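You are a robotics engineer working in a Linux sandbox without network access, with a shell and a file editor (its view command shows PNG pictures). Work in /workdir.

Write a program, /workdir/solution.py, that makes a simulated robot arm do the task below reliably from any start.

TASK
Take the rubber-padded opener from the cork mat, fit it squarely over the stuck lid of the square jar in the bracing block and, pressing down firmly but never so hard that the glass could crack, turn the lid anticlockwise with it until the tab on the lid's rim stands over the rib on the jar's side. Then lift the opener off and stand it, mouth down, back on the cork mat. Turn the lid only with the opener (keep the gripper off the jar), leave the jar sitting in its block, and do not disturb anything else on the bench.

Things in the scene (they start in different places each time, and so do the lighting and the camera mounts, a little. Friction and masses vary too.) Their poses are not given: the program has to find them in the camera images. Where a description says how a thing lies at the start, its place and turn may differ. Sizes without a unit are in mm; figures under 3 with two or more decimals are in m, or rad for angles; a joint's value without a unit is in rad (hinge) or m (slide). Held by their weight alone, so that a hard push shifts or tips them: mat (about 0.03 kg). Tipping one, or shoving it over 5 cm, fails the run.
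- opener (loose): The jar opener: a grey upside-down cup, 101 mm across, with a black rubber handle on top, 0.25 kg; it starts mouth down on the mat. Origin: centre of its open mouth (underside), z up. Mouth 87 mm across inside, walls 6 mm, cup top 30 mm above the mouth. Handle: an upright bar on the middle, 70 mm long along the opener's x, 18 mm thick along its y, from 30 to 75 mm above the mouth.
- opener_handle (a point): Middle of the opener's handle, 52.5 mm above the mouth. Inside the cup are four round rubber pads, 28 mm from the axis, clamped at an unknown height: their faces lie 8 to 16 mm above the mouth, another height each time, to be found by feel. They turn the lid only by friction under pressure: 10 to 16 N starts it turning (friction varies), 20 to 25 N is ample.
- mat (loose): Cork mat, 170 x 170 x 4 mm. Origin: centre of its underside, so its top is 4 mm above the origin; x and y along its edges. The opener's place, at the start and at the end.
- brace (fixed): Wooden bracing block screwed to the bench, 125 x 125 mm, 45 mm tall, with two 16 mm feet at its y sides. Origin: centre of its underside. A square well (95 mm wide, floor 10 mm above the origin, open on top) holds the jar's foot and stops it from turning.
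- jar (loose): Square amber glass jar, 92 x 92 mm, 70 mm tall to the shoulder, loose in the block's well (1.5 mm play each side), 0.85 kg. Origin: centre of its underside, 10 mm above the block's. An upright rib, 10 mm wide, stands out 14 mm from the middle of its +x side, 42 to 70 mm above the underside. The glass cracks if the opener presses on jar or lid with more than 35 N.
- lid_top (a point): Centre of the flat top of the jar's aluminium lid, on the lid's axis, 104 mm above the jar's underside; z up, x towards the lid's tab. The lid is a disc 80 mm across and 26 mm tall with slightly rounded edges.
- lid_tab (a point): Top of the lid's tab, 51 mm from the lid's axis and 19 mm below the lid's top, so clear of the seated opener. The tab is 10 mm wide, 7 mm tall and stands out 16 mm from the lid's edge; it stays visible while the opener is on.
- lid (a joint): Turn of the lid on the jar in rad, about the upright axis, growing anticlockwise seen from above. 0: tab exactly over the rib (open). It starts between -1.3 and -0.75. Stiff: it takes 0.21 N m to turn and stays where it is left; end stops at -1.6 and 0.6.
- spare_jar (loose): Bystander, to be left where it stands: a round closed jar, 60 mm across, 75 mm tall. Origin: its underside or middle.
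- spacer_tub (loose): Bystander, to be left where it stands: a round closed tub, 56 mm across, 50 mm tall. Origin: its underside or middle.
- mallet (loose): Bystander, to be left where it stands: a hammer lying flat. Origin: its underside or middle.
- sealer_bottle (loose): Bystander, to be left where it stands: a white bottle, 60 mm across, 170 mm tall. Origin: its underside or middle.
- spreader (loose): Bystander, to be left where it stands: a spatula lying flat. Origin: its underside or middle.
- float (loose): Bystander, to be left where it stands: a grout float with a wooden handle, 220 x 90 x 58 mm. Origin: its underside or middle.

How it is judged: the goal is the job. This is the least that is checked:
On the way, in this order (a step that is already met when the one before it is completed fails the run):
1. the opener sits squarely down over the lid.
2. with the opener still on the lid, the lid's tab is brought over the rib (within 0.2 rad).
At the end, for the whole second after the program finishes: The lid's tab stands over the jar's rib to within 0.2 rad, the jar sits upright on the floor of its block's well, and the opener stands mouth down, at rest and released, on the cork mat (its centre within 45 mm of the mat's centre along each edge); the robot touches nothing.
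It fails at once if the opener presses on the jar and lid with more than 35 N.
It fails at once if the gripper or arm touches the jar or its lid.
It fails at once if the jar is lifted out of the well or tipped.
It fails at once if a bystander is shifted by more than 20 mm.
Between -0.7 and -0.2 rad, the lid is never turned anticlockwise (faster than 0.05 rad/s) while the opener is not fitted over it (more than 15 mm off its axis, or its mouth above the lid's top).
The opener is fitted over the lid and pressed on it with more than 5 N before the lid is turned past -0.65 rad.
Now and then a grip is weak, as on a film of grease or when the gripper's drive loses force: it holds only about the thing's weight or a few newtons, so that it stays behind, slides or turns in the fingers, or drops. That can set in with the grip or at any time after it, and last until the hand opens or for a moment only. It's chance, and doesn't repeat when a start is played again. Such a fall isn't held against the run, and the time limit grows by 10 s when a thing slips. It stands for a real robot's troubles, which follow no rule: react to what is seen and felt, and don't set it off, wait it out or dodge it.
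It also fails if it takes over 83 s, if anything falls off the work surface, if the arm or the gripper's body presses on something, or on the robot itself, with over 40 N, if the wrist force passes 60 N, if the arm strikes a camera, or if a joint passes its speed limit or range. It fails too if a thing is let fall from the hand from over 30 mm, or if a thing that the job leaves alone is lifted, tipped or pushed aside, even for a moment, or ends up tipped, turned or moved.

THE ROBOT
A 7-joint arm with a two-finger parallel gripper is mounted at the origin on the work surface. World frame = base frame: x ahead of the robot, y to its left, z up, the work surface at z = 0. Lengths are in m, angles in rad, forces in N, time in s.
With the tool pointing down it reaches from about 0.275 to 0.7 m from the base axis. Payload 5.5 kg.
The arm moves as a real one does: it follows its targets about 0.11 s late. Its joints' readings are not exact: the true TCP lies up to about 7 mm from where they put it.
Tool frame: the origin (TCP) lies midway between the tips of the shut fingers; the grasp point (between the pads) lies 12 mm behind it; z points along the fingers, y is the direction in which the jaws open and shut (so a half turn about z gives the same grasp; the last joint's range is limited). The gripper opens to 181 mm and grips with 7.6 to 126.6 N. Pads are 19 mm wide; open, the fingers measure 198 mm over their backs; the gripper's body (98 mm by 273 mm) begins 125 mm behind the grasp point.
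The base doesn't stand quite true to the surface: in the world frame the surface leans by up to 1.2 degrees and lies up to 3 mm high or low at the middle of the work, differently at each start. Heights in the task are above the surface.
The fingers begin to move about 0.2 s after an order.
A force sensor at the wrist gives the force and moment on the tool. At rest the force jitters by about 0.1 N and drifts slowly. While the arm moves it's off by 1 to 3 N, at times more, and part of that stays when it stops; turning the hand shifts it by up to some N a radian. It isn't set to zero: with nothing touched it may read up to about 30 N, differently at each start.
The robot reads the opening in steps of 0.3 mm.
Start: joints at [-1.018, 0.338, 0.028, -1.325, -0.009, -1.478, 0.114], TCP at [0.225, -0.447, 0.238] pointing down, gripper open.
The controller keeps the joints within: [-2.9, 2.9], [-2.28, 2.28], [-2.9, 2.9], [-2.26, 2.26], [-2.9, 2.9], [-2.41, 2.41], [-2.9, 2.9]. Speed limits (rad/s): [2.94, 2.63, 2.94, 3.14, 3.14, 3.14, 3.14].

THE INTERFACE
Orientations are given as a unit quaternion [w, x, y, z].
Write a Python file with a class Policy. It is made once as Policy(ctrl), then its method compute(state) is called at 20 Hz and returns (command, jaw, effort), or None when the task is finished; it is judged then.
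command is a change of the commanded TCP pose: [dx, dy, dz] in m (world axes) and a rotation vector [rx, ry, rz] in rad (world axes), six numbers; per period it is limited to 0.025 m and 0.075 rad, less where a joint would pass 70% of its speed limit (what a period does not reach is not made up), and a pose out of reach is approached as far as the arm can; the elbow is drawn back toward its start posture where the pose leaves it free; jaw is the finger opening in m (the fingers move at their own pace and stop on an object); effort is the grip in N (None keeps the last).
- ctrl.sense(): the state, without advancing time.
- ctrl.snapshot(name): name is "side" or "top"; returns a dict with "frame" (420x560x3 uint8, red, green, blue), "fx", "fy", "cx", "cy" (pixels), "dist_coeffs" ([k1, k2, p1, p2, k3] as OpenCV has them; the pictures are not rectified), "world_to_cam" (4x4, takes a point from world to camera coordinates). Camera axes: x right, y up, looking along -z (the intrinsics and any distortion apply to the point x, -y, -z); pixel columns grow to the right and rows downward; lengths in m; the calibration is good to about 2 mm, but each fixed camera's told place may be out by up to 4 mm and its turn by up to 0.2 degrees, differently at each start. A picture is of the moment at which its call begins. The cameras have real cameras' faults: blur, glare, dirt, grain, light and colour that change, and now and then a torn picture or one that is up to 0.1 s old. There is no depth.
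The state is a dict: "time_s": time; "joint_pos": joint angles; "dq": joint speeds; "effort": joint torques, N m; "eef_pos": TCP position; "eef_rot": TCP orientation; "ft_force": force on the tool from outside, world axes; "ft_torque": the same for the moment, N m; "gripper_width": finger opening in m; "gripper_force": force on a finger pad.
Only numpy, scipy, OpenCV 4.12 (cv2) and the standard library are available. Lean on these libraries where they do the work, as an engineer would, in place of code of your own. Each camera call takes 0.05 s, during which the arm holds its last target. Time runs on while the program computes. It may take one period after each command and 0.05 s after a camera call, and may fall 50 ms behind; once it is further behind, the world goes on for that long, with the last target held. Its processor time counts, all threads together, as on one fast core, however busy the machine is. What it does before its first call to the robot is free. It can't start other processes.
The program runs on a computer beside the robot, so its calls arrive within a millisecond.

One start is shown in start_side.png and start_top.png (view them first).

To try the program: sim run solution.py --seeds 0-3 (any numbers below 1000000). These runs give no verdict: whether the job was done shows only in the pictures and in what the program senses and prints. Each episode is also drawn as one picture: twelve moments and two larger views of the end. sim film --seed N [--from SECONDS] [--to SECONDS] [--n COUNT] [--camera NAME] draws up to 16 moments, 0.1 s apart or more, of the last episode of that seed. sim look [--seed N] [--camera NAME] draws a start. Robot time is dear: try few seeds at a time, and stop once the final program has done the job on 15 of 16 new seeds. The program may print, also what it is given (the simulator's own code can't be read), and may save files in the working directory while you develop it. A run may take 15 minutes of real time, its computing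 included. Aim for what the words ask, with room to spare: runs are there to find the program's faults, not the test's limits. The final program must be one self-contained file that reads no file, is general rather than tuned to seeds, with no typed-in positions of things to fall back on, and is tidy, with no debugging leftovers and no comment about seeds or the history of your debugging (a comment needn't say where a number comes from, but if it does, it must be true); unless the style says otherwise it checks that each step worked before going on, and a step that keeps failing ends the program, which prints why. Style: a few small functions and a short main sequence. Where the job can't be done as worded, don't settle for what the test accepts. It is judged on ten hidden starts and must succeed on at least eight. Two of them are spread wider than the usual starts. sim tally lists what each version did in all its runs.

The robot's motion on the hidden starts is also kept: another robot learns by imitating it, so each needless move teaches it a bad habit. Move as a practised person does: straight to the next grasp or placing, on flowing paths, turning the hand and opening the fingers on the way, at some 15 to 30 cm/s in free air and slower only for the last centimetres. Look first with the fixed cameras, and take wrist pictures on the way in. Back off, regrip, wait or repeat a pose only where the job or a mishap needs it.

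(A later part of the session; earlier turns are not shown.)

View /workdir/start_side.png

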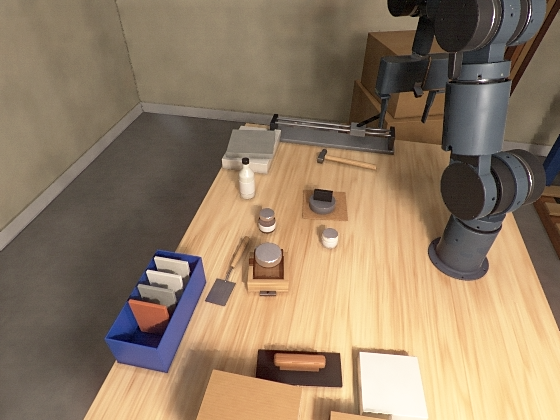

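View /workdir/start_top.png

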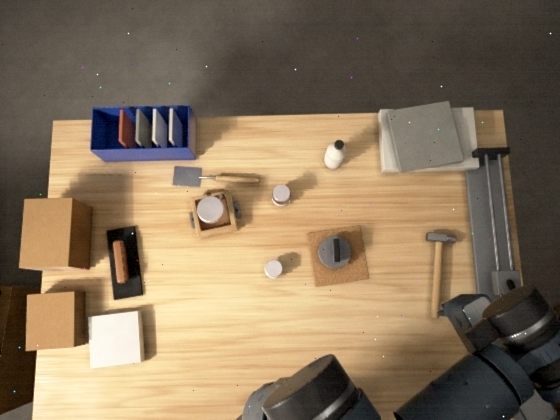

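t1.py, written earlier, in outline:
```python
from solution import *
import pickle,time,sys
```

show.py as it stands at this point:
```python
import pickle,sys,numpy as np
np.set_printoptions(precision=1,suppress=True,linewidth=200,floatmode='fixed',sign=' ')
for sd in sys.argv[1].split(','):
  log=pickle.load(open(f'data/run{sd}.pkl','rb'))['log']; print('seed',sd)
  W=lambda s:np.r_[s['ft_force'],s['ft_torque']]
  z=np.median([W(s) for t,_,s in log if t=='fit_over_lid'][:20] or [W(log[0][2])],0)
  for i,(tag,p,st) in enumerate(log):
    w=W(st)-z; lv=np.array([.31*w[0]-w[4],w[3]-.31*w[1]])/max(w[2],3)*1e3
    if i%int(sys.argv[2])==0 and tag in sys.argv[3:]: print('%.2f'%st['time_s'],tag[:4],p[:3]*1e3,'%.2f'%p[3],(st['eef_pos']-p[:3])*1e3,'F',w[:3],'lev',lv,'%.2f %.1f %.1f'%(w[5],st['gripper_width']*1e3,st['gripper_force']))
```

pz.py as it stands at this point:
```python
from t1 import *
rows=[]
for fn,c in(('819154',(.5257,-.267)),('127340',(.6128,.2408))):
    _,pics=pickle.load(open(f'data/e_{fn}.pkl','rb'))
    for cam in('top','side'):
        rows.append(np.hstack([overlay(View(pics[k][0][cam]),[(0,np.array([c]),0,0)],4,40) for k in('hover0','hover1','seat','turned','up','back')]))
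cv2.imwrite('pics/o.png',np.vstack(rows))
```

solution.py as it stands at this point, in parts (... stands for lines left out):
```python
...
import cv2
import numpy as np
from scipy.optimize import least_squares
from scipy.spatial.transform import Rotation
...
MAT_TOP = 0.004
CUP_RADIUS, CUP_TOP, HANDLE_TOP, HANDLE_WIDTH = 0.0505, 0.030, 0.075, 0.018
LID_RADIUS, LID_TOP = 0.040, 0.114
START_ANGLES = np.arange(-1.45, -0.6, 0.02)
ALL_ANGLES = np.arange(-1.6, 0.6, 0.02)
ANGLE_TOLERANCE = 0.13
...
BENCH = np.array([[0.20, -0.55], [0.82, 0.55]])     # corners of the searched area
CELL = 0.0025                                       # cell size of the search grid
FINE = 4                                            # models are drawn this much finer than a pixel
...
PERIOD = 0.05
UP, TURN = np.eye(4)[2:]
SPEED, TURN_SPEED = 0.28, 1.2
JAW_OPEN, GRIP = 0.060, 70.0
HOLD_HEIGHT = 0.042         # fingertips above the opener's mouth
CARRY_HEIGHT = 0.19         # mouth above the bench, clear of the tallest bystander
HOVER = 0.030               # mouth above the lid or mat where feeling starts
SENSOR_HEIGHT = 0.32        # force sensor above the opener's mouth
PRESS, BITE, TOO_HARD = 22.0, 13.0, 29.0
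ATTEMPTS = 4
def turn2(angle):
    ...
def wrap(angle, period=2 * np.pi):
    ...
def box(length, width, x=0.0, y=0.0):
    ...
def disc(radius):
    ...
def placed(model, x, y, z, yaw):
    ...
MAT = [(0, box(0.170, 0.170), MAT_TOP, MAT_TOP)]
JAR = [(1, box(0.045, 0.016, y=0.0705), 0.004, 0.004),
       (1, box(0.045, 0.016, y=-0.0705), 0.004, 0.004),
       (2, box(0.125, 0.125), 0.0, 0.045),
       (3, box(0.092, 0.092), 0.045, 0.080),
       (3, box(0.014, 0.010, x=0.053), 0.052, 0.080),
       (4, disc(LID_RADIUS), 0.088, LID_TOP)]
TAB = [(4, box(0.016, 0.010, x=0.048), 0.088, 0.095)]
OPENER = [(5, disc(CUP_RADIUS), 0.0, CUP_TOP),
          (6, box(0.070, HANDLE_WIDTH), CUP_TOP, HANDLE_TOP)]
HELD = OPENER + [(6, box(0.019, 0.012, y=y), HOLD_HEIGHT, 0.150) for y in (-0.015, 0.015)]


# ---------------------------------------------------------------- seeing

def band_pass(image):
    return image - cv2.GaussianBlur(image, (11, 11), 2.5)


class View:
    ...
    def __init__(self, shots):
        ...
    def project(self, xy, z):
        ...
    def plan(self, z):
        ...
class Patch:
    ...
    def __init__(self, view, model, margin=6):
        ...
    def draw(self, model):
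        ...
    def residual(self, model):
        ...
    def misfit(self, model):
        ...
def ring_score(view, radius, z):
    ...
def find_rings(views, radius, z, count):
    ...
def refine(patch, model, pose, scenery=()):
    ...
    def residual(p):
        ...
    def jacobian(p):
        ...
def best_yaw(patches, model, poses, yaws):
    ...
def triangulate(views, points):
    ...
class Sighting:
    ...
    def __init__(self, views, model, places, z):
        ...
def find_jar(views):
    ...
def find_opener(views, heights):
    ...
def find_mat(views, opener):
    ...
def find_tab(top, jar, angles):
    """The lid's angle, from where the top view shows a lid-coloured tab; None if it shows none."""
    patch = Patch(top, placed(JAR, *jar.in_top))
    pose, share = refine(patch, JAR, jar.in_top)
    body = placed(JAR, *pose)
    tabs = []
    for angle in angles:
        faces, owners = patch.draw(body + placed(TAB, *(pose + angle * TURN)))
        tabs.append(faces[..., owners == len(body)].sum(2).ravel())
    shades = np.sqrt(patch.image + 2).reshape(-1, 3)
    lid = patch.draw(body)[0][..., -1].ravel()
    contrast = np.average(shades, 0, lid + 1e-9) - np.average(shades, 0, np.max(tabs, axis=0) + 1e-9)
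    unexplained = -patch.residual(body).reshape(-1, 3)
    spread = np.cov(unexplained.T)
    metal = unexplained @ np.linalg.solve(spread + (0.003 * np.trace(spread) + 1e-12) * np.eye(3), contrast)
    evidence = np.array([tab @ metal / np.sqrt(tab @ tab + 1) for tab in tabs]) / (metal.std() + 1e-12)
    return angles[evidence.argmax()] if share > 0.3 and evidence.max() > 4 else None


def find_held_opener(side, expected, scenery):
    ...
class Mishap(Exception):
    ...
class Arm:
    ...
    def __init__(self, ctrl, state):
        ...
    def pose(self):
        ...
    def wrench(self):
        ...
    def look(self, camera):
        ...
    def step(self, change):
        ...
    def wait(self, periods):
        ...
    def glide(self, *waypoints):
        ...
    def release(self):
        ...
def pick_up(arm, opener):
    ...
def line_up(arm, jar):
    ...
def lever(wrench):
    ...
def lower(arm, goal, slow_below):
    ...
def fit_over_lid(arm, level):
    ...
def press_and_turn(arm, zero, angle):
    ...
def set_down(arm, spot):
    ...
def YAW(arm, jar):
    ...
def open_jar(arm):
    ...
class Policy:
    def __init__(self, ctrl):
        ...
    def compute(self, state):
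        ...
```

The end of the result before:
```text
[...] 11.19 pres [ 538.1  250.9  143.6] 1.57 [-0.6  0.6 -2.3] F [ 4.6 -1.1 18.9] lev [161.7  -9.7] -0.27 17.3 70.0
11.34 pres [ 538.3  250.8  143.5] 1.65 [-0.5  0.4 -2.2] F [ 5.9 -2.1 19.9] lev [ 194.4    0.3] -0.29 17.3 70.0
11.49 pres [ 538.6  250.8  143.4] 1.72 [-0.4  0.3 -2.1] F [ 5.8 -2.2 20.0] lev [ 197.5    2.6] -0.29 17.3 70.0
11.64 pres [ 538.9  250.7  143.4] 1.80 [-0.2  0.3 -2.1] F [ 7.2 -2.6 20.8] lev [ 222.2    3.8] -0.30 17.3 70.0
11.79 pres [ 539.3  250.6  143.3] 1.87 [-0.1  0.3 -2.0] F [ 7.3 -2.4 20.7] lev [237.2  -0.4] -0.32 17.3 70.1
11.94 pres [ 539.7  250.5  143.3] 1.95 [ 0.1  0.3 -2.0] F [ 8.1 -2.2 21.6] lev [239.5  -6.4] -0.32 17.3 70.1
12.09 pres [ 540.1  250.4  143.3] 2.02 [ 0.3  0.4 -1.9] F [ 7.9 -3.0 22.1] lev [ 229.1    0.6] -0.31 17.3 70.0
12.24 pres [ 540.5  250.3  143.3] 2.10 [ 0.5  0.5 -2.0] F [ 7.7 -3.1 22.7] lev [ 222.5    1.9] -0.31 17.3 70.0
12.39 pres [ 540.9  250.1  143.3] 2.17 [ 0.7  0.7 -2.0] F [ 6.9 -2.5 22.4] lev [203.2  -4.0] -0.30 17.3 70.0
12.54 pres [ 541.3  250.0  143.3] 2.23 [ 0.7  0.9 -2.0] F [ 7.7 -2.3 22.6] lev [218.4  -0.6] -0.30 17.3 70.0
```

```bash
cd /workdir; sed -i 's/\[.31\*w\[0\]-w\[4\]/[-.31*w[0]-w[4]/' show.py; python3 show.py 1 2 fit_over_lid | tail -26;  python3 show.py 1,2,3 1 press_and_turn | awk '/seed/{n=0} {n++} n>8&&n<20'
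cat > pv.py <<'E'
from t1 import *
rows=[]
for sd in sys.argv[1:]:
    D=pickle.load(open(f'data/run{sd}.pkl','rb')); V=[View(p[3]) for p in D['pics']]
    j=find_jar(V[:2]); dot=[(0,j.pose[None,:2],0,0)]
    last=lambda n:[v for v,p in zip(V,D['pics']) if p[0]==n][-1]
    k,e,r=D['held'][0] if 'held' in D else (1,j.pose,j.pose)
    rows.append(np.hstack([overlay(V[0],dot,4,28),overlay(V[k],placed(OPENER[:1],*(e if r is None else r)),2,56),overlay(last('top'),dot,4,28),overlay(last('side'),dot,4,28)]))
    cv2.putText(rows[-1],sd,(3,18),0,.6,(0,0,255),2)
if len(rows)%2: rows.append(rows[0]*0)
cv2.imwrite('pics/o.png',np.vstack([np.hstack(rows[i:i+2]) for i in range(0,len(rows),2)]))
E
python3 pv.py 1 2 3
```

View /workdir/pics/o.png

```text
8.07 fit_ [ 610.3  242.1  162.8] 0.90 [ 0.0 -0.4  1.3] F [-0.0  0.2  0.1] lev [  5.2 -18.7] 0.00 17.3 69.9
8.18 fit_ [ 610.3  242.1  161.9] 0.90 [ 0.2 -0.2  1.4] F [ 0.2  0.2  0.3] lev [-13.2 -23.2] 0.00 17.3 69.9
8.28 fit_ [ 610.3  242.1  161.0] 0.90 [ 0.2 -0.2  1.4] F [-0.2  0.2  0.1] lev [ 23.9 -15.4] 0.00 17.3 69.9
8.38 fit_ [ 610.3  242.1  160.1] 0.90 [ 0.1 -0.3  1.4] F [-0.1  0.0  0.3] lev [ 6.8 -4.2] -0.01 17.3 69.9
8.47 fit_ [ 610.3  242.1  159.2] 0.90 [ 0.1 -0.3  1.3] F [ 0.2  0.1 -0.2] lev [-14.6 -11.4] 0.00 17.3 69.9
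8.57 fit_ [ 610.3  242.1  158.3] 0.90 [ 0.1 -0.3  1.3] F [ 0.1  0.0 -0.0] lev [-1.1 -1.6] 0.00 17.3 69.9
8.68 fit_ [ 610.3  242.1  157.4] 0.90 [ 0.1 -0.3  1.3] F [-0.1  0.1 -0.0] lev [ 9.9 -8.8] -0.00 17.3 69.9
8.78 fit_ [ 610.3  242.1  156.5] 0.90 [ 0.1 -0.3  1.3] F [ 0.0  0.1 -0.1] lev [ -1.3 -12.5] 0.00 17.3 69.9
8.88 fit_ [ 610.3  242.1  155.6] 0.90 [ 0.2 -0.2  1.5] F [-0.9  1.0  6.6] lev [ 16.4 -36.1] -0.00 17.3 69.9
8.97 fit_ [ 610.3  242.1  156.5] 0.90 [ 0.1 -0.2  0.3] F [-1.1  1.8  9.7] lev [ 31.3 -36.8] 0.05 17.3 69.9
9.07 fit_ [ 610.3  242.1  156.5] 0.90 [-0.3 -0.3  0.1] F [  0.9   1.9  11.0] lev [ 28.6 -33.1] 0.08 17.3 70.0
9.18 fit_ [ 610.3  242.1  156.6] 0.90 [-0.6 -0.5 -0.2] F [  2.4   2.7  13.3] lev [ 24.7 -31.6] 0.12 17.3 70.1
9.28 fit_ [ 611.1  241.6  157.8] 0.90 [-1.7 -0.2 -1.6] F [  2.8   4.3  17.1] lev [ 31.0 -35.0] 0.15 17.3 70.2
9.38 fit_ [ 612.3  240.7  159.8] 0.90 [-2.3  0.7 -3.5] F [-1.7  1.8 13.5] lev [ 25.7 -25.3] -0.02 17.3 70.0
9.47 fit_ [ 613.1  240.2  161.0] 0.90 [-2.6  0.8 -3.6] F [-0.2  0.2  1.4] lev [  2.8 -15.0] -0.01 17.3 69.9
9.57 fit_ [ 613.1  240.1  160.6] 0.90 [-1.9  0.3 -2.2] F [ 0.0  0.5  0.4] lev [ -6.8 -44.3] 0.00 17.3 69.9
9.68 fit_ [ 613.1  240.1  159.7] 0.90 [-0.8  0.1 -0.6] F [ 0.4  0.5  0.0] lev [-36.3 -36.8] -0.00 17.3 69.9
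9.78 fit_ [ 613.1  240.1  158.8] 0.90 [-0.7 -1.1  0.2] F [-0.1  0.1  0.3] lev [ 18.2 -14.1] 0.00 17.3 69.9
9.88 fit_ [ 613.1  240.1  157.9] 0.90 [-0.9 -1.7  0.9] F [-0.0  0.1  0.2] lev [  2.1 -16.2] 0.00 17.3 69.9
9.97 fit_ [ 613.1  240.1  157.0] 0.90 [-1.3 -1.6  1.4] F [-0.9 -0.3 -0.3] lev [ 54.1   3.1] -0.00 17.3 69.9
10.07 fit_ [ 613.1  240.1  156.1] 0.90 [-0.2 -0.8  1.8] F [ 0.4  0.1  0.1] lev [-30.8  -6.2] 0.00 17.3 69.9
10.18 fit_ [ 613.1  240.1  155.2] 0.90 [ 0.7 -0.2  2.2] F [ 0.2  0.2  0.2] lev [-16.1 -21.7] 0.00 17.3 69.9
10.28 fit_ [ 613.1  240.1  154.3] 0.90 [ 1.5  0.2  2.7] F [ 0.2 -0.2 -0.1] lev [-19.9  20.4] -0.00 17.3 69.9
10.38 fit_ [ 613.1  240.1  153.4] 0.90 [ 2.0  0.4  3.2] F [-0.4 -0.6  0.8] lev [-37.2 -23.5] -0.01 17.3 69.9
10.47 fit_ [ 613.1  240.1  152.5] 0.90 [ 1.6  0.3  2.6] F [ 0.4  0.1 -0.0] lev [-40.1  -6.6] -0.01 17.3 69.9
10.57 fit_ [ 613.1  240.1  151.6] 0.90 [ 0.8  0.1  2.0] F [-0.0  0.2 -0.2] lev [ -0.7 -21.4] 0.00 17.3 69.9
11.03 pres [ 613.1  240.1  148.7] 1.02 [-1.6  0.6 -0.1] F [ 0.6 -2.7  0.8] lev [37.2 -8.8] -0.01 17.3 69.9
11.07 pres [ 613.1  240.1  148.4] 1.04 [-1.8  1.1 -0.4] F [ 0.3 -1.1  6.6] lev [ 20.4 -14.1] -0.11 17.3 69.9
11.12 pres [ 613.1  240.1  148.1] 1.06 [-1.7  1.1 -0.5] F [-0.5 -1.1 17.8] lev [-5.1 -1.2] -0.22 17.3 70.0
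11.18 pres [ 613.1  240.1  148.1] 1.08 [-1.6  1.0 -0.6] F [-2.4 -1.1 28.2] lev [ 0.2  2.7] -0.22 17.3 70.0
11.22 pres [ 613.1  240.1  148.3] 1.10 [-1.5  1.0 -1.0] F [-4.0 -0.6 36.6] lev [ 0.1  0.6] -0.23 17.3 70.0
11.28 pres [ 613.1  240.1  149.1] 1.12 [-1.3  1.0 -2.0] F [-6.0 -0.7 43.0] lev [-0.9 -0.6] -0.24 17.3 70.1
11.32 pres [ 613.0  240.1  150.4] 1.14 [-1.1  1.1 -3.2] F [-8.5 -2.5 37.6] lev [-1.6 -1.4] -0.24 17.3 70.1
11.38 pres [ 612.8  240.1  151.4] 1.16 [-0.5  1.2 -3.9] F [-2.9 -4.0 22.5] lev [-8.3 -0.8] -0.22 17.3 70.0
11.43 pres [ 612.8  240.0  151.4] 1.18 [ 0.0  1.4 -3.7] F [-0.0 -3.6 11.9] lev [-10.2   2.1] -0.14 17.3 70.0
11.47 pres [ 612.8  240.0  151.2] 1.20 [ 0.3  1.7 -3.4] F [ 1.2 -3.6  7.6] lev [-13.9   4.2] -0.14 17.3 69.9
11.53 pres [ 612.8  239.9  151.0] 1.22 [ 0.3  1.8 -3.2] F [ 1.8 -3.4 10.6] lev [-3.6  7.8] -0.20 17.3 70.0
11.30 pres [ 622.8 -213.6  139.6] -0.59 [-0.3  1.9 -0.7] F [ 1.3 -1.4  0.6] lev [ 32.3 -31.9] -0.02 17.3 69.6
11.35 pres [ 622.8 -213.6  139.3] -0.57 [-0.3  2.2 -1.1] F [ 1.3 -1.6  0.1] lev [39.5 -0.2] -0.02 17.3 69.6
11.40 pres [ 622.8 -213.6  139.0] -0.55 [-0.3  2.3 -1.4] F [ 1.9 -1.9  0.7] lev [ 10.2   6.0] -0.02 17.3 69.6
11.45 pres [ 622.8 -213.7  138.7] -0.54 [-0.4  2.3 -1.7] F [ 2.0 -1.9  0.7] lev [16.4 -7.2] -0.03 17.3 69.6
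11.50 pres [ 622.8 -213.7  138.4] -0.52 [-0.5  2.2 -2.0] F [ 2.0 -2.0  0.4] lev [ 36.0   1.2] -0.03 17.3 69.6
11.55 pres [ 622.9 -213.7  138.1] -0.50 [-0.5  2.2 -2.3] F [ 2.7 -1.9  4.1] lev [ 12.8   3.4] -0.10 17.3 69.6
11.60 pres [ 622.9 -213.7  137.9] -0.48 [-0.4  2.1 -2.4] F [ 2.0 -0.8 15.0] lev [ 6.2  6.9] -0.23 17.3 69.6
11.65 pres [ 622.9 -213.7  137.8] -0.47 [-0.3  2.0 -2.5] F [  1.2   0.4  24.0] lev [ 0.7  8.9] -0.24 17.3 69.6
11.70 pres [ 622.9 -213.7  137.8] -0.45 [-0.2  2.0 -2.6] F [  0.6   1.3  24.2] lev [-0.1  4.1] -0.24 17.3 69.6
11.75 pres [ 622.9 -213.7  137.8] -0.43 [-0.1  2.1 -2.6] F [  1.0   1.4  23.6] lev [-4.9  3.2] -0.23 17.3 69.6
11.80 pres [ 622.9 -213.7  137.9] -0.41 [-0.1  2.2 -2.6] F [  0.5   1.5  23.0] lev [ 3.7  3.9] -0.24 17.3 69.6
9.79 pres [ 538.4  251.4  143.7] 1.02 [-1.1 -0.6  0.5] F [-0.1  0.3 -0.1] lev [ 16.0 -34.7] 0.00 17.3 69.8
9.84 pres [ 538.4  251.4  143.4] 1.04 [-1.5 -0.2  0.3] F [ 0.1 -0.2 -0.1] lev [-7.9 21.0] 0.00 17.3 69.8
9.89 pres [ 538.4  251.4  143.1] 1.06 [-1.8  0.4  0.1] F [ 0.3 -0.2 -0.0] lev [-27.2  17.0] -0.00 17.3 69.8
9.94 pres [ 538.4  251.4  142.8] 1.08 [-2.2  0.9 -0.1] F [ 0.1 -0.2  0.4] lev [-6.0 19.7] -0.00 17.3 69.8
9.99 pres [ 538.4  251.4  142.5] 1.09 [-2.4  1.3 -0.3] F [-0.1  0.1 -0.6] lev [  6.5 -15.2] -0.00 17.3 69.8
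10.04 pres [ 538.4  251.4  142.2] 1.11 [-2.5  1.2 -0.4] F [-1.6  0.6  3.8] lev [  4.0 -53.3] -0.07 17.3 69.8
10.09 pres [ 538.4  251.4  141.9] 1.13 [-2.5  1.0 -0.4] F [-1.6  0.1 12.2] lev [ 5.4 -9.1] -0.17 17.3 69.9
10.14 pres [ 538.3  251.4  141.8] 1.15 [-2.1  1.0 -0.4] F [-2.5 -0.1 19.2] lev [ 9.8 -5.0] -0.21 17.3 69.9
10.19 pres [ 538.3  251.4  141.7] 1.16 [-2.0  0.9 -0.5] F [-3.2 -0.4 25.7] lev [ 4.4 -2.4] -0.21 17.3 69.9
10.24 pres [ 538.3  251.4  141.8] 1.18 [-1.8  0.8 -0.7] F [-3.4 -1.3 31.8] lev [ 0.4  5.3] -0.20 17.3 69.9
10.29 pres [ 538.2  251.4  142.3] 1.20 [-1.6  0.7 -1.3] F [-4.1 -1.7 37.3] lev [ 4.1  5.7] -0.21 17.3 69.9
```

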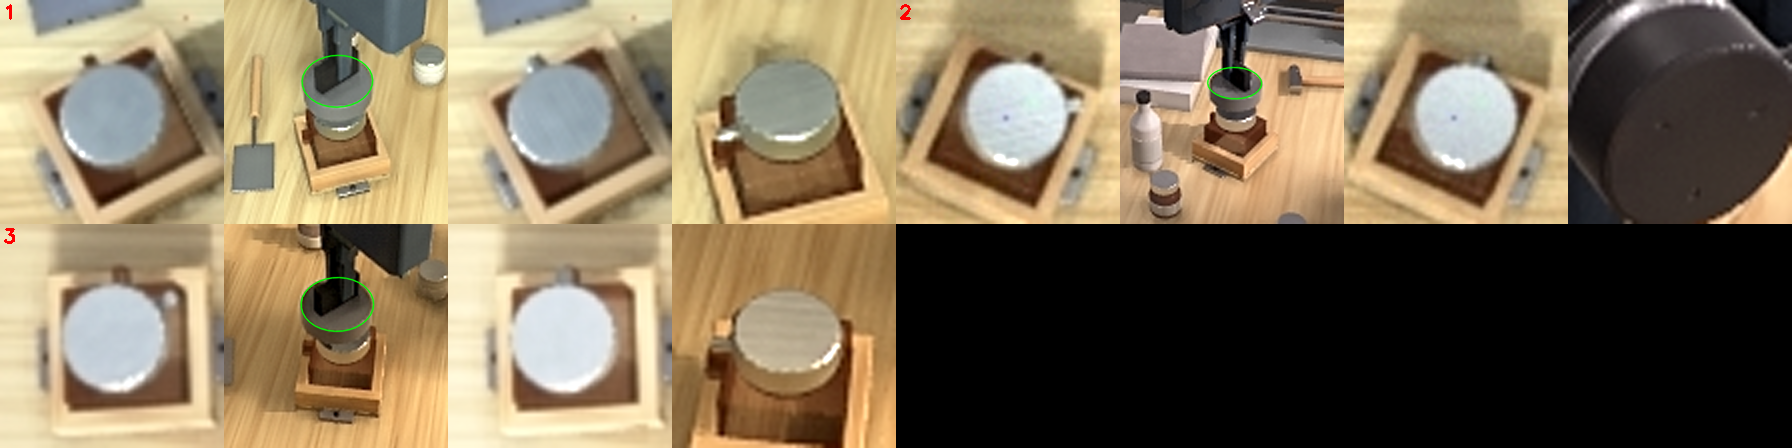

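```bash
cd /workdir; python3 - <<'E'
s=open('solution.py').read()
a=s.index('MAT = [');b=s.index('# ---------------------------------------------------------------- seeing')
s=s[:a]+'''BASE = [(1, box(0.045, 0.016, y=0.0705), 0.004, 0.004),      # the block's feet, the block, the glass
        (1, box(0.045, 0.016, y=-0.0705), 0.004, 0.004),
        (2, box(0.125, 0.125), 0.0, 0.045),
        (3, box(0.092, 0.092), 0.045, 0.080)]
RIB = [(3, box(0.014, 0.010, x=0.053), 0.052, 0.080)]
LID = [(4, disc(LID_RADIUS), 0.088, LID_TOP)]
TAB = [(4, box(0.016, 0.010, x=0.048), 0.088, 0.095)]
JAR = BASE + RIB + LID
OPENER = [(5, disc(CUP_RADIUS), 0.0, CUP_TOP),
          (6, box(0.070, HANDLE_WIDTH), CUP_TOP, HANDLE_TOP)]
FINGERS = [(6, box(0.019, 0.012, y=y), HOLD_HEIGHT, 0.150) for y in (-0.015, 0.015)]


'''+s[b:]
s=s.replace("    body = placed(JAR, *pose)\n","    body = placed(BASE + LID, *pose)        # no rib: its fitted colour would explain away a tab above it\n")
s=s.replace('HELD','OPENER + FINGERS')
open('solution.py','w').write(s)
open('soldbg.py','w').write(s.replace("    return angles[evidence.argmax()] if","    print('ev %.1f %.1f share %.2f dyaw %.3f'%(evidence.max(),evidence[abs(angles-angles[evidence.argmax()])>.3].max(),share,pose[3]-jar.in_top[3]),end=' ')\n    return angles[evidence.argmax()] if"))
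E
cat > t6.py <<'E'
from t1 import *
import soldbg
ims=[]
for sd in sys.argv[1:]:
    D=pickle.load(open(f'data/run{sd}.pkl','rb')); V=[View(p[3]) for p in D['pics']]
    j=find_jar(V[:2]); o=find_opener(V[:2],[MAT_TOP])
    last=lambda n:[v for v,p in zip(V,D['pics']) if p[0]==n][-1]
    print(sd,soldbg.find_tab(last('top'),j,ALL_ANGLES))
    for v,p in zip(V,(j.in_top,j.in_side)):
        l=refine(Patch(v,placed(LID,*p),4),LID,p,placed(BASE+RIB,*p))[0]; print('  lid',(l-p)[:2]*1e3)
    ims.append(overlay(V[1],placed(LID,*l)+placed(LID,*(l-.026*UP)),8,36))
    k,e,r=D['held'][0]; sc=placed(JAR,*j.in_side)
    pa=Patch(V[k],placed(OPENER[:1],*r),4)
    r2=refine(pa,OPENER,r,sc+placed(FINGERS,*r))[0]; r3=refine(pa,OPENER[:1],r,sc+placed(FINGERS+OPENER[1:],*r))[0]
    print('  held',(r-e)*1e3,(r2-e)*1e3,(r3-e)*1e3)
    ims.append(overlay(V[k],placed(OPENER,*r3)+placed(OPENER[:1],*(r3-.03*UP)),6,48))
cv2.imwrite('pics/o.png',np.vstack([np.hstack(ims[::2]),np.hstack(ims[1::2])]))
E
python3 t6.py 1 2 3;  python3 show.py 1,2,3 1 set_down | awk '/seed/{n=0} {n++} n<9'; python3 show.py 2 1 set_down | tail -40 | head -28
```

View /workdir/pics/o.png

```text
ev 11.2 1.3 share 0.65 dyaw 0.000 1 0.10000000000000142
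  lid [-0.2784  0.1532]
  lid [ 1.653  -4.1777]
  held [ 2.5696 -1.7195  0.     72.3609] [ 3.2895 -1.8037  0.     91.8467] [ 2.5696 -1.7195  0.     72.3609]
ev 7.8 5.1 share 0.71 dyaw -0.008 2 0.060000000000001386
  lid [0.0042 0.0317]
  lid [ 1.7949 -4.4789]
  held [  4.3864   0.0697   0.     -21.4124] [   1.8548    0.6743    0.     -122.9467] [  1.2706  -0.6304   0.     -36.9024]
ev 8.9 3.8 share 0.76 dyaw -0.000 3 0.04000000000000137
  lid [-0.8454  0.1027]
  lid [-0.7467 -1.7826]
  held [ 7.2217  0.1045 -3.     33.3086] [ 7.5635 -0.1642 -3.     77.3761] [ 7.7829  1.7804 -3.     49.9707]
seed 1
13.72 set_ [ 612.7  238.7  150.7] 2.23 [-1.3  0.7 -3.1] F [-0.6 -3.3 20.8] lev [ 4.7  4.6] -0.03 17.3 70.0
13.78 set_ [ 612.7  238.7  152.2] 2.23 [-1.3  0.7 -4.6] F [-0.4 -3.4 21.0] lev [ 0.7  3.6] -0.03 17.3 70.0
13.82 set_ [ 612.7  238.7  155.8] 2.23 [-1.3  0.7 -8.2] F [-0.4 -3.5 20.7] lev [-0.0  3.2] -0.03 17.3 70.0
13.88 set_ [ 612.7  238.7  162.3] 2.23 [ -1.7   0.4 -14.4] F [  5.7   1.0  10.0] lev [ 5.1  8.1] -0.01 17.3 69.9
13.93 set_ [ 612.7  238.7  171.5] 2.23 [ -3.0  -0.9 -21.6] F [ 3.0  0.7 -3.4] lev [105.8 -39.7] 0.20 17.3 69.9
13.97 set_ [ 612.7  238.7  182.8] 2.23 [ -3.9  -2.6 -27.6] F [ 2.6  0.9 -3.3] lev [ 143.4    6.4] 0.21 17.3 69.9
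14.03 set_ [ 612.7  238.7  195.3] 2.23 [ -4.0  -3.7 -31.7] F [-0.6 -1.5 -2.6] lev [ 118.1   96.7] 0.21 17.3 69.9
seed 2
13.70 set_ [ 623.3 -211.3  138.6] 0.48 [-0.1  3.8 -3.2] F [  0.3   5.2  21.6] lev [-6.2 11.6] -0.31 17.3 69.6
13.75 set_ [ 623.3 -211.3  140.2] 0.48 [-0.1  3.8 -4.8] F [-0.0  5.7 20.8] lev [-6.8  8.5] -0.32 17.3 69.6
13.80 set_ [ 623.3 -211.3  144.1] 0.48 [-0.1  3.8 -8.8] F [-0.1  5.8 20.8] lev [-6.6  9.7] -0.31 17.3 69.6
13.85 set_ [ 623.3 -211.3  151.0] 0.48 [ -0.5   3.9 -15.5] F [ 6.7  3.8  8.7] lev [-26.8  14.9] -0.28 17.3 69.5
13.90 set_ [ 623.3 -211.3  160.9] 0.48 [ -2.2   3.6 -23.3] F [ 5.2  2.8 -3.1] lev [-67.8 -65.8] -0.11 17.3 69.6
13.95 set_ [ 623.3 -211.3  173.1] 0.48 [ -3.8   2.6 -30.1] F [ 6.5  3.9 -4.6] lev [-20.2 -45.7] -0.08 17.3 69.6
14.00 set_ [ 623.3 -211.3  186.6] 0.48 [ -4.7   1.8 -34.6] F [ 4.6  1.8 -3.3] lev [-30.4  59.4] -0.08 17.3 69.6
seed 3
12.59 set_ [ 541.3  250.0  143.7] 2.23 [ 0.8  0.9 -2.3] F [ 8.4 -1.6 21.9] lev [11.3 -2.7] -0.30 17.3 70.0
12.64 set_ [ 541.3  250.0  145.2] 2.23 [ 0.8  0.9 -3.8] F [ 9.1 -2.2 22.2] lev [ 5.2  6.0] -0.30 17.3 70.0
12.69 set_ [ 541.3  250.0  148.8] 2.23 [ 0.8  0.9 -7.5] F [ 9.3 -1.4 22.1] lev [10.0 -0.6] -0.30 17.3 70.0
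12.74 set_ [ 541.3  250.0  155.2] 2.23 [  0.2   0.6 -13.7] F [ 12.6   3.3  12.2] lev [16.1 -9.9] -0.32 17.3 70.2
12.79 set_ [ 541.3  250.0  164.4] 2.23 [ -1.6  -0.9 -20.9] F [ 8.1  6.0 -2.8] lev [ 33.5  71.1] -0.07 17.3 70.0
12.84 set_ [ 541.3  250.0  175.7] 2.23 [ -3.2  -1.9 -27.5] F [ 3.0  3.3 -3.8] lev [ 77.7  31.9] -0.02 17.3 69.9
12.89 set_ [ 541.3  250.0  188.2] 2.23 [ -3.9  -2.9 -32.0] F [ 3.2  3.8 -4.0] lev [-55.0  42.8] -0.03 17.3 69.9
17.50 set_ [ 588.6  332.7   57.0] 0.48 [ 0.1 -0.2  3.5] F [ 0.1  0.1 -0.4] lev [-102.7   15.0] -0.08 17.3 69.6
17.55 set_ [ 588.6  332.7   55.5] 0.48 [ 0.1 -0.2  3.4] F [-0.1  0.5  0.1] lev [-85.3 -23.0] -0.08 17.3 69.6
17.60 set_ [ 588.6  332.7   54.0] 0.48 [ 0.1 -0.2  3.5] F [ 0.2  0.2  0.4] lev [-118.0    7.1] -0.07 17.3 69.6
17.65 set_ [ 588.6  332.7   52.5] 0.48 [ 0.1 -0.3  3.5] F [-0.1  0.1  0.3] lev [-88.2  23.0] -0.08 17.3 69.6
17.70 set_ [ 588.6  332.7   51.0] 0.48 [ 0.1 -0.3  3.5] F [-0.1  0.1 -0.3] lev [-84.1  17.6] -0.07 17.3 69.6
17.75 set_ [ 588.6  332.7   49.8] 0.48 [ 0.1 -0.3  3.2] F [-0.5  0.2 -0.7] lev [-47.5   4.3] -0.08 17.3 69.6
17.80 set_ [ 588.6  332.7   48.8] 0.48 [ 0.1 -0.3  2.7] F [-0.3  0.1  0.1] lev [-61.8  21.6] -0.08 17.3 69.6
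17.85 set_ [ 588.6  332.7   48.1] 0.48 [-0.0 -0.4  2.1] F [-0.3  0.3 -0.0] lev [-67.4 -10.0] -0.08 17.3 69.6
17.90 set_ [ 588.6  332.7   47.6] 0.48 [-0.1 -0.4  1.6] F [-0.5  0.2 -0.2] lev [-45.3   1.9] -0.07 17.3 69.6
17.95 set_ [ 588.6  332.7   47.2] 0.48 [-0.1 -0.4  1.3] F [-0.4  0.2 -0.2] lev [-57.2   6.4] -0.09 17.3 69.6
18.00 set_ [ 588.6  332.7   46.7] 0.48 [-0.0 -0.4  1.2] F [-0.2  0.2 -0.1] lev [-79.9   1.8] -0.08 17.3 69.6
18.05 set_ [ 588.6  332.7   46.3] 0.48 [ 0.0 -0.3  1.2] F [-0.0  0.3  0.2] lev [-96.4  -2.4] -0.07 17.3 69.6
18.10 set_ [ 588.6  332.7   45.8] 0.48 [ 0.1 -0.3  1.4] F [-0.1  0.5  0.0] lev [-80.3 -27.7] -0.07 17.3 69.6
18.15 set_ [ 588.6  332.7   45.4] 0.48 [ 0.2 -0.2  1.4] F [-0.1  0.3 -0.1] lev [-81.7  -7.8] -0.07 17.3 69.6
18.20 set_ [ 588.6  332.7   44.9] 0.48 [ 0.2 -0.2  1.5] F [-0.1  0.3  0.3] lev [-83.3  -2.3] -0.07 17.3 69.6
18.25 set_ [ 588.6  332.7   44.5] 0.48 [ 0.2 -0.2  1.5] F [ 0.0  0.5  0.4] lev [-95.1 -27.5] -0.07 17.3 69.6
18.30 set_ [ 588.6  332.7   44.0] 0.48 [ 0.1 -0.3  1.4] F [-0.1  0.6  0.4] lev [-81.5 -33.0] -0.08 17.3 69.6
18.35 set_ [ 588.6  332.7   43.6] 0.48 [ 0.1 -0.3  1.4] F [-1.0 -1.3  5.7] lev [-43.1  28.3] -0.05 17.3 69.6
18.40 set_ [ 588.6  332.7   44.7] 0.48 [ 0.1 -0.6  0.0] F [-2.5 -0.9 13.4] lev [-10.4  30.9] -0.04 17.3 69.7
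18.45 set_ [ 588.6  332.7   44.7] 0.48 [-0.0 -0.6 -0.0] F [-0.5  0.7 11.7] lev [-12.4  30.8] -0.07 17.3 69.6
18.50 set_ [ 588.6  332.7   44.7] 0.48 [-0.1 -0.6  0.0] F [  0.9   1.4  10.1] lev [-10.0  25.4] -0.11 17.3 69.6
18.55 set_ [ 588.6  332.7   44.7] 0.48 [-0.1 -0.6  0.0] F [ 2.0  1.6  9.0] lev [-11.9  28.4] -0.13 17.3 69.6
18.60 set_ [ 588.6  332.7   44.7] 0.48 [-0.2 -0.6  0.0] F [ 2.3  1.7  8.2] lev [-21.2  33.7] -0.16 17.3 69.6
18.65 set_ [ 588.6  332.7   44.7] 0.48 [-0.5 -0.7 -0.1] F [-0.5  0.5  3.5] lev [-51.7 -24.7] -0.08 22.2 0.0
18.70 set_ [ 588.6  332.7   44.7] 0.48 [-0.7 -0.8 -0.3] F [-0.2  0.2  3.3] lev [-75.1  -0.0] -0.07 31.1 0.0
18.75 set_ [ 588.6  332.7   45.0] 0.48 [-1.0 -0.9 -0.9] F [-0.1  0.4  2.9] lev [-93.0 -22.3] -0.07 41.2 0.0
18.80 set_ [ 588.6  332.7   46.5] 0.48 [-1.2 -1.0 -2.6] F [-0.0  0.5  2.8] lev [-95.7 -27.0] -0.06 51.7 0.0
18.85 set_ [ 588.6  332.7   50.1] 0.48 [-1.3 -1.0 -6.2] F [ 0.0  0.4  3.0] lev [-101.6  -20.2] -0.07 56.9 0.0
```

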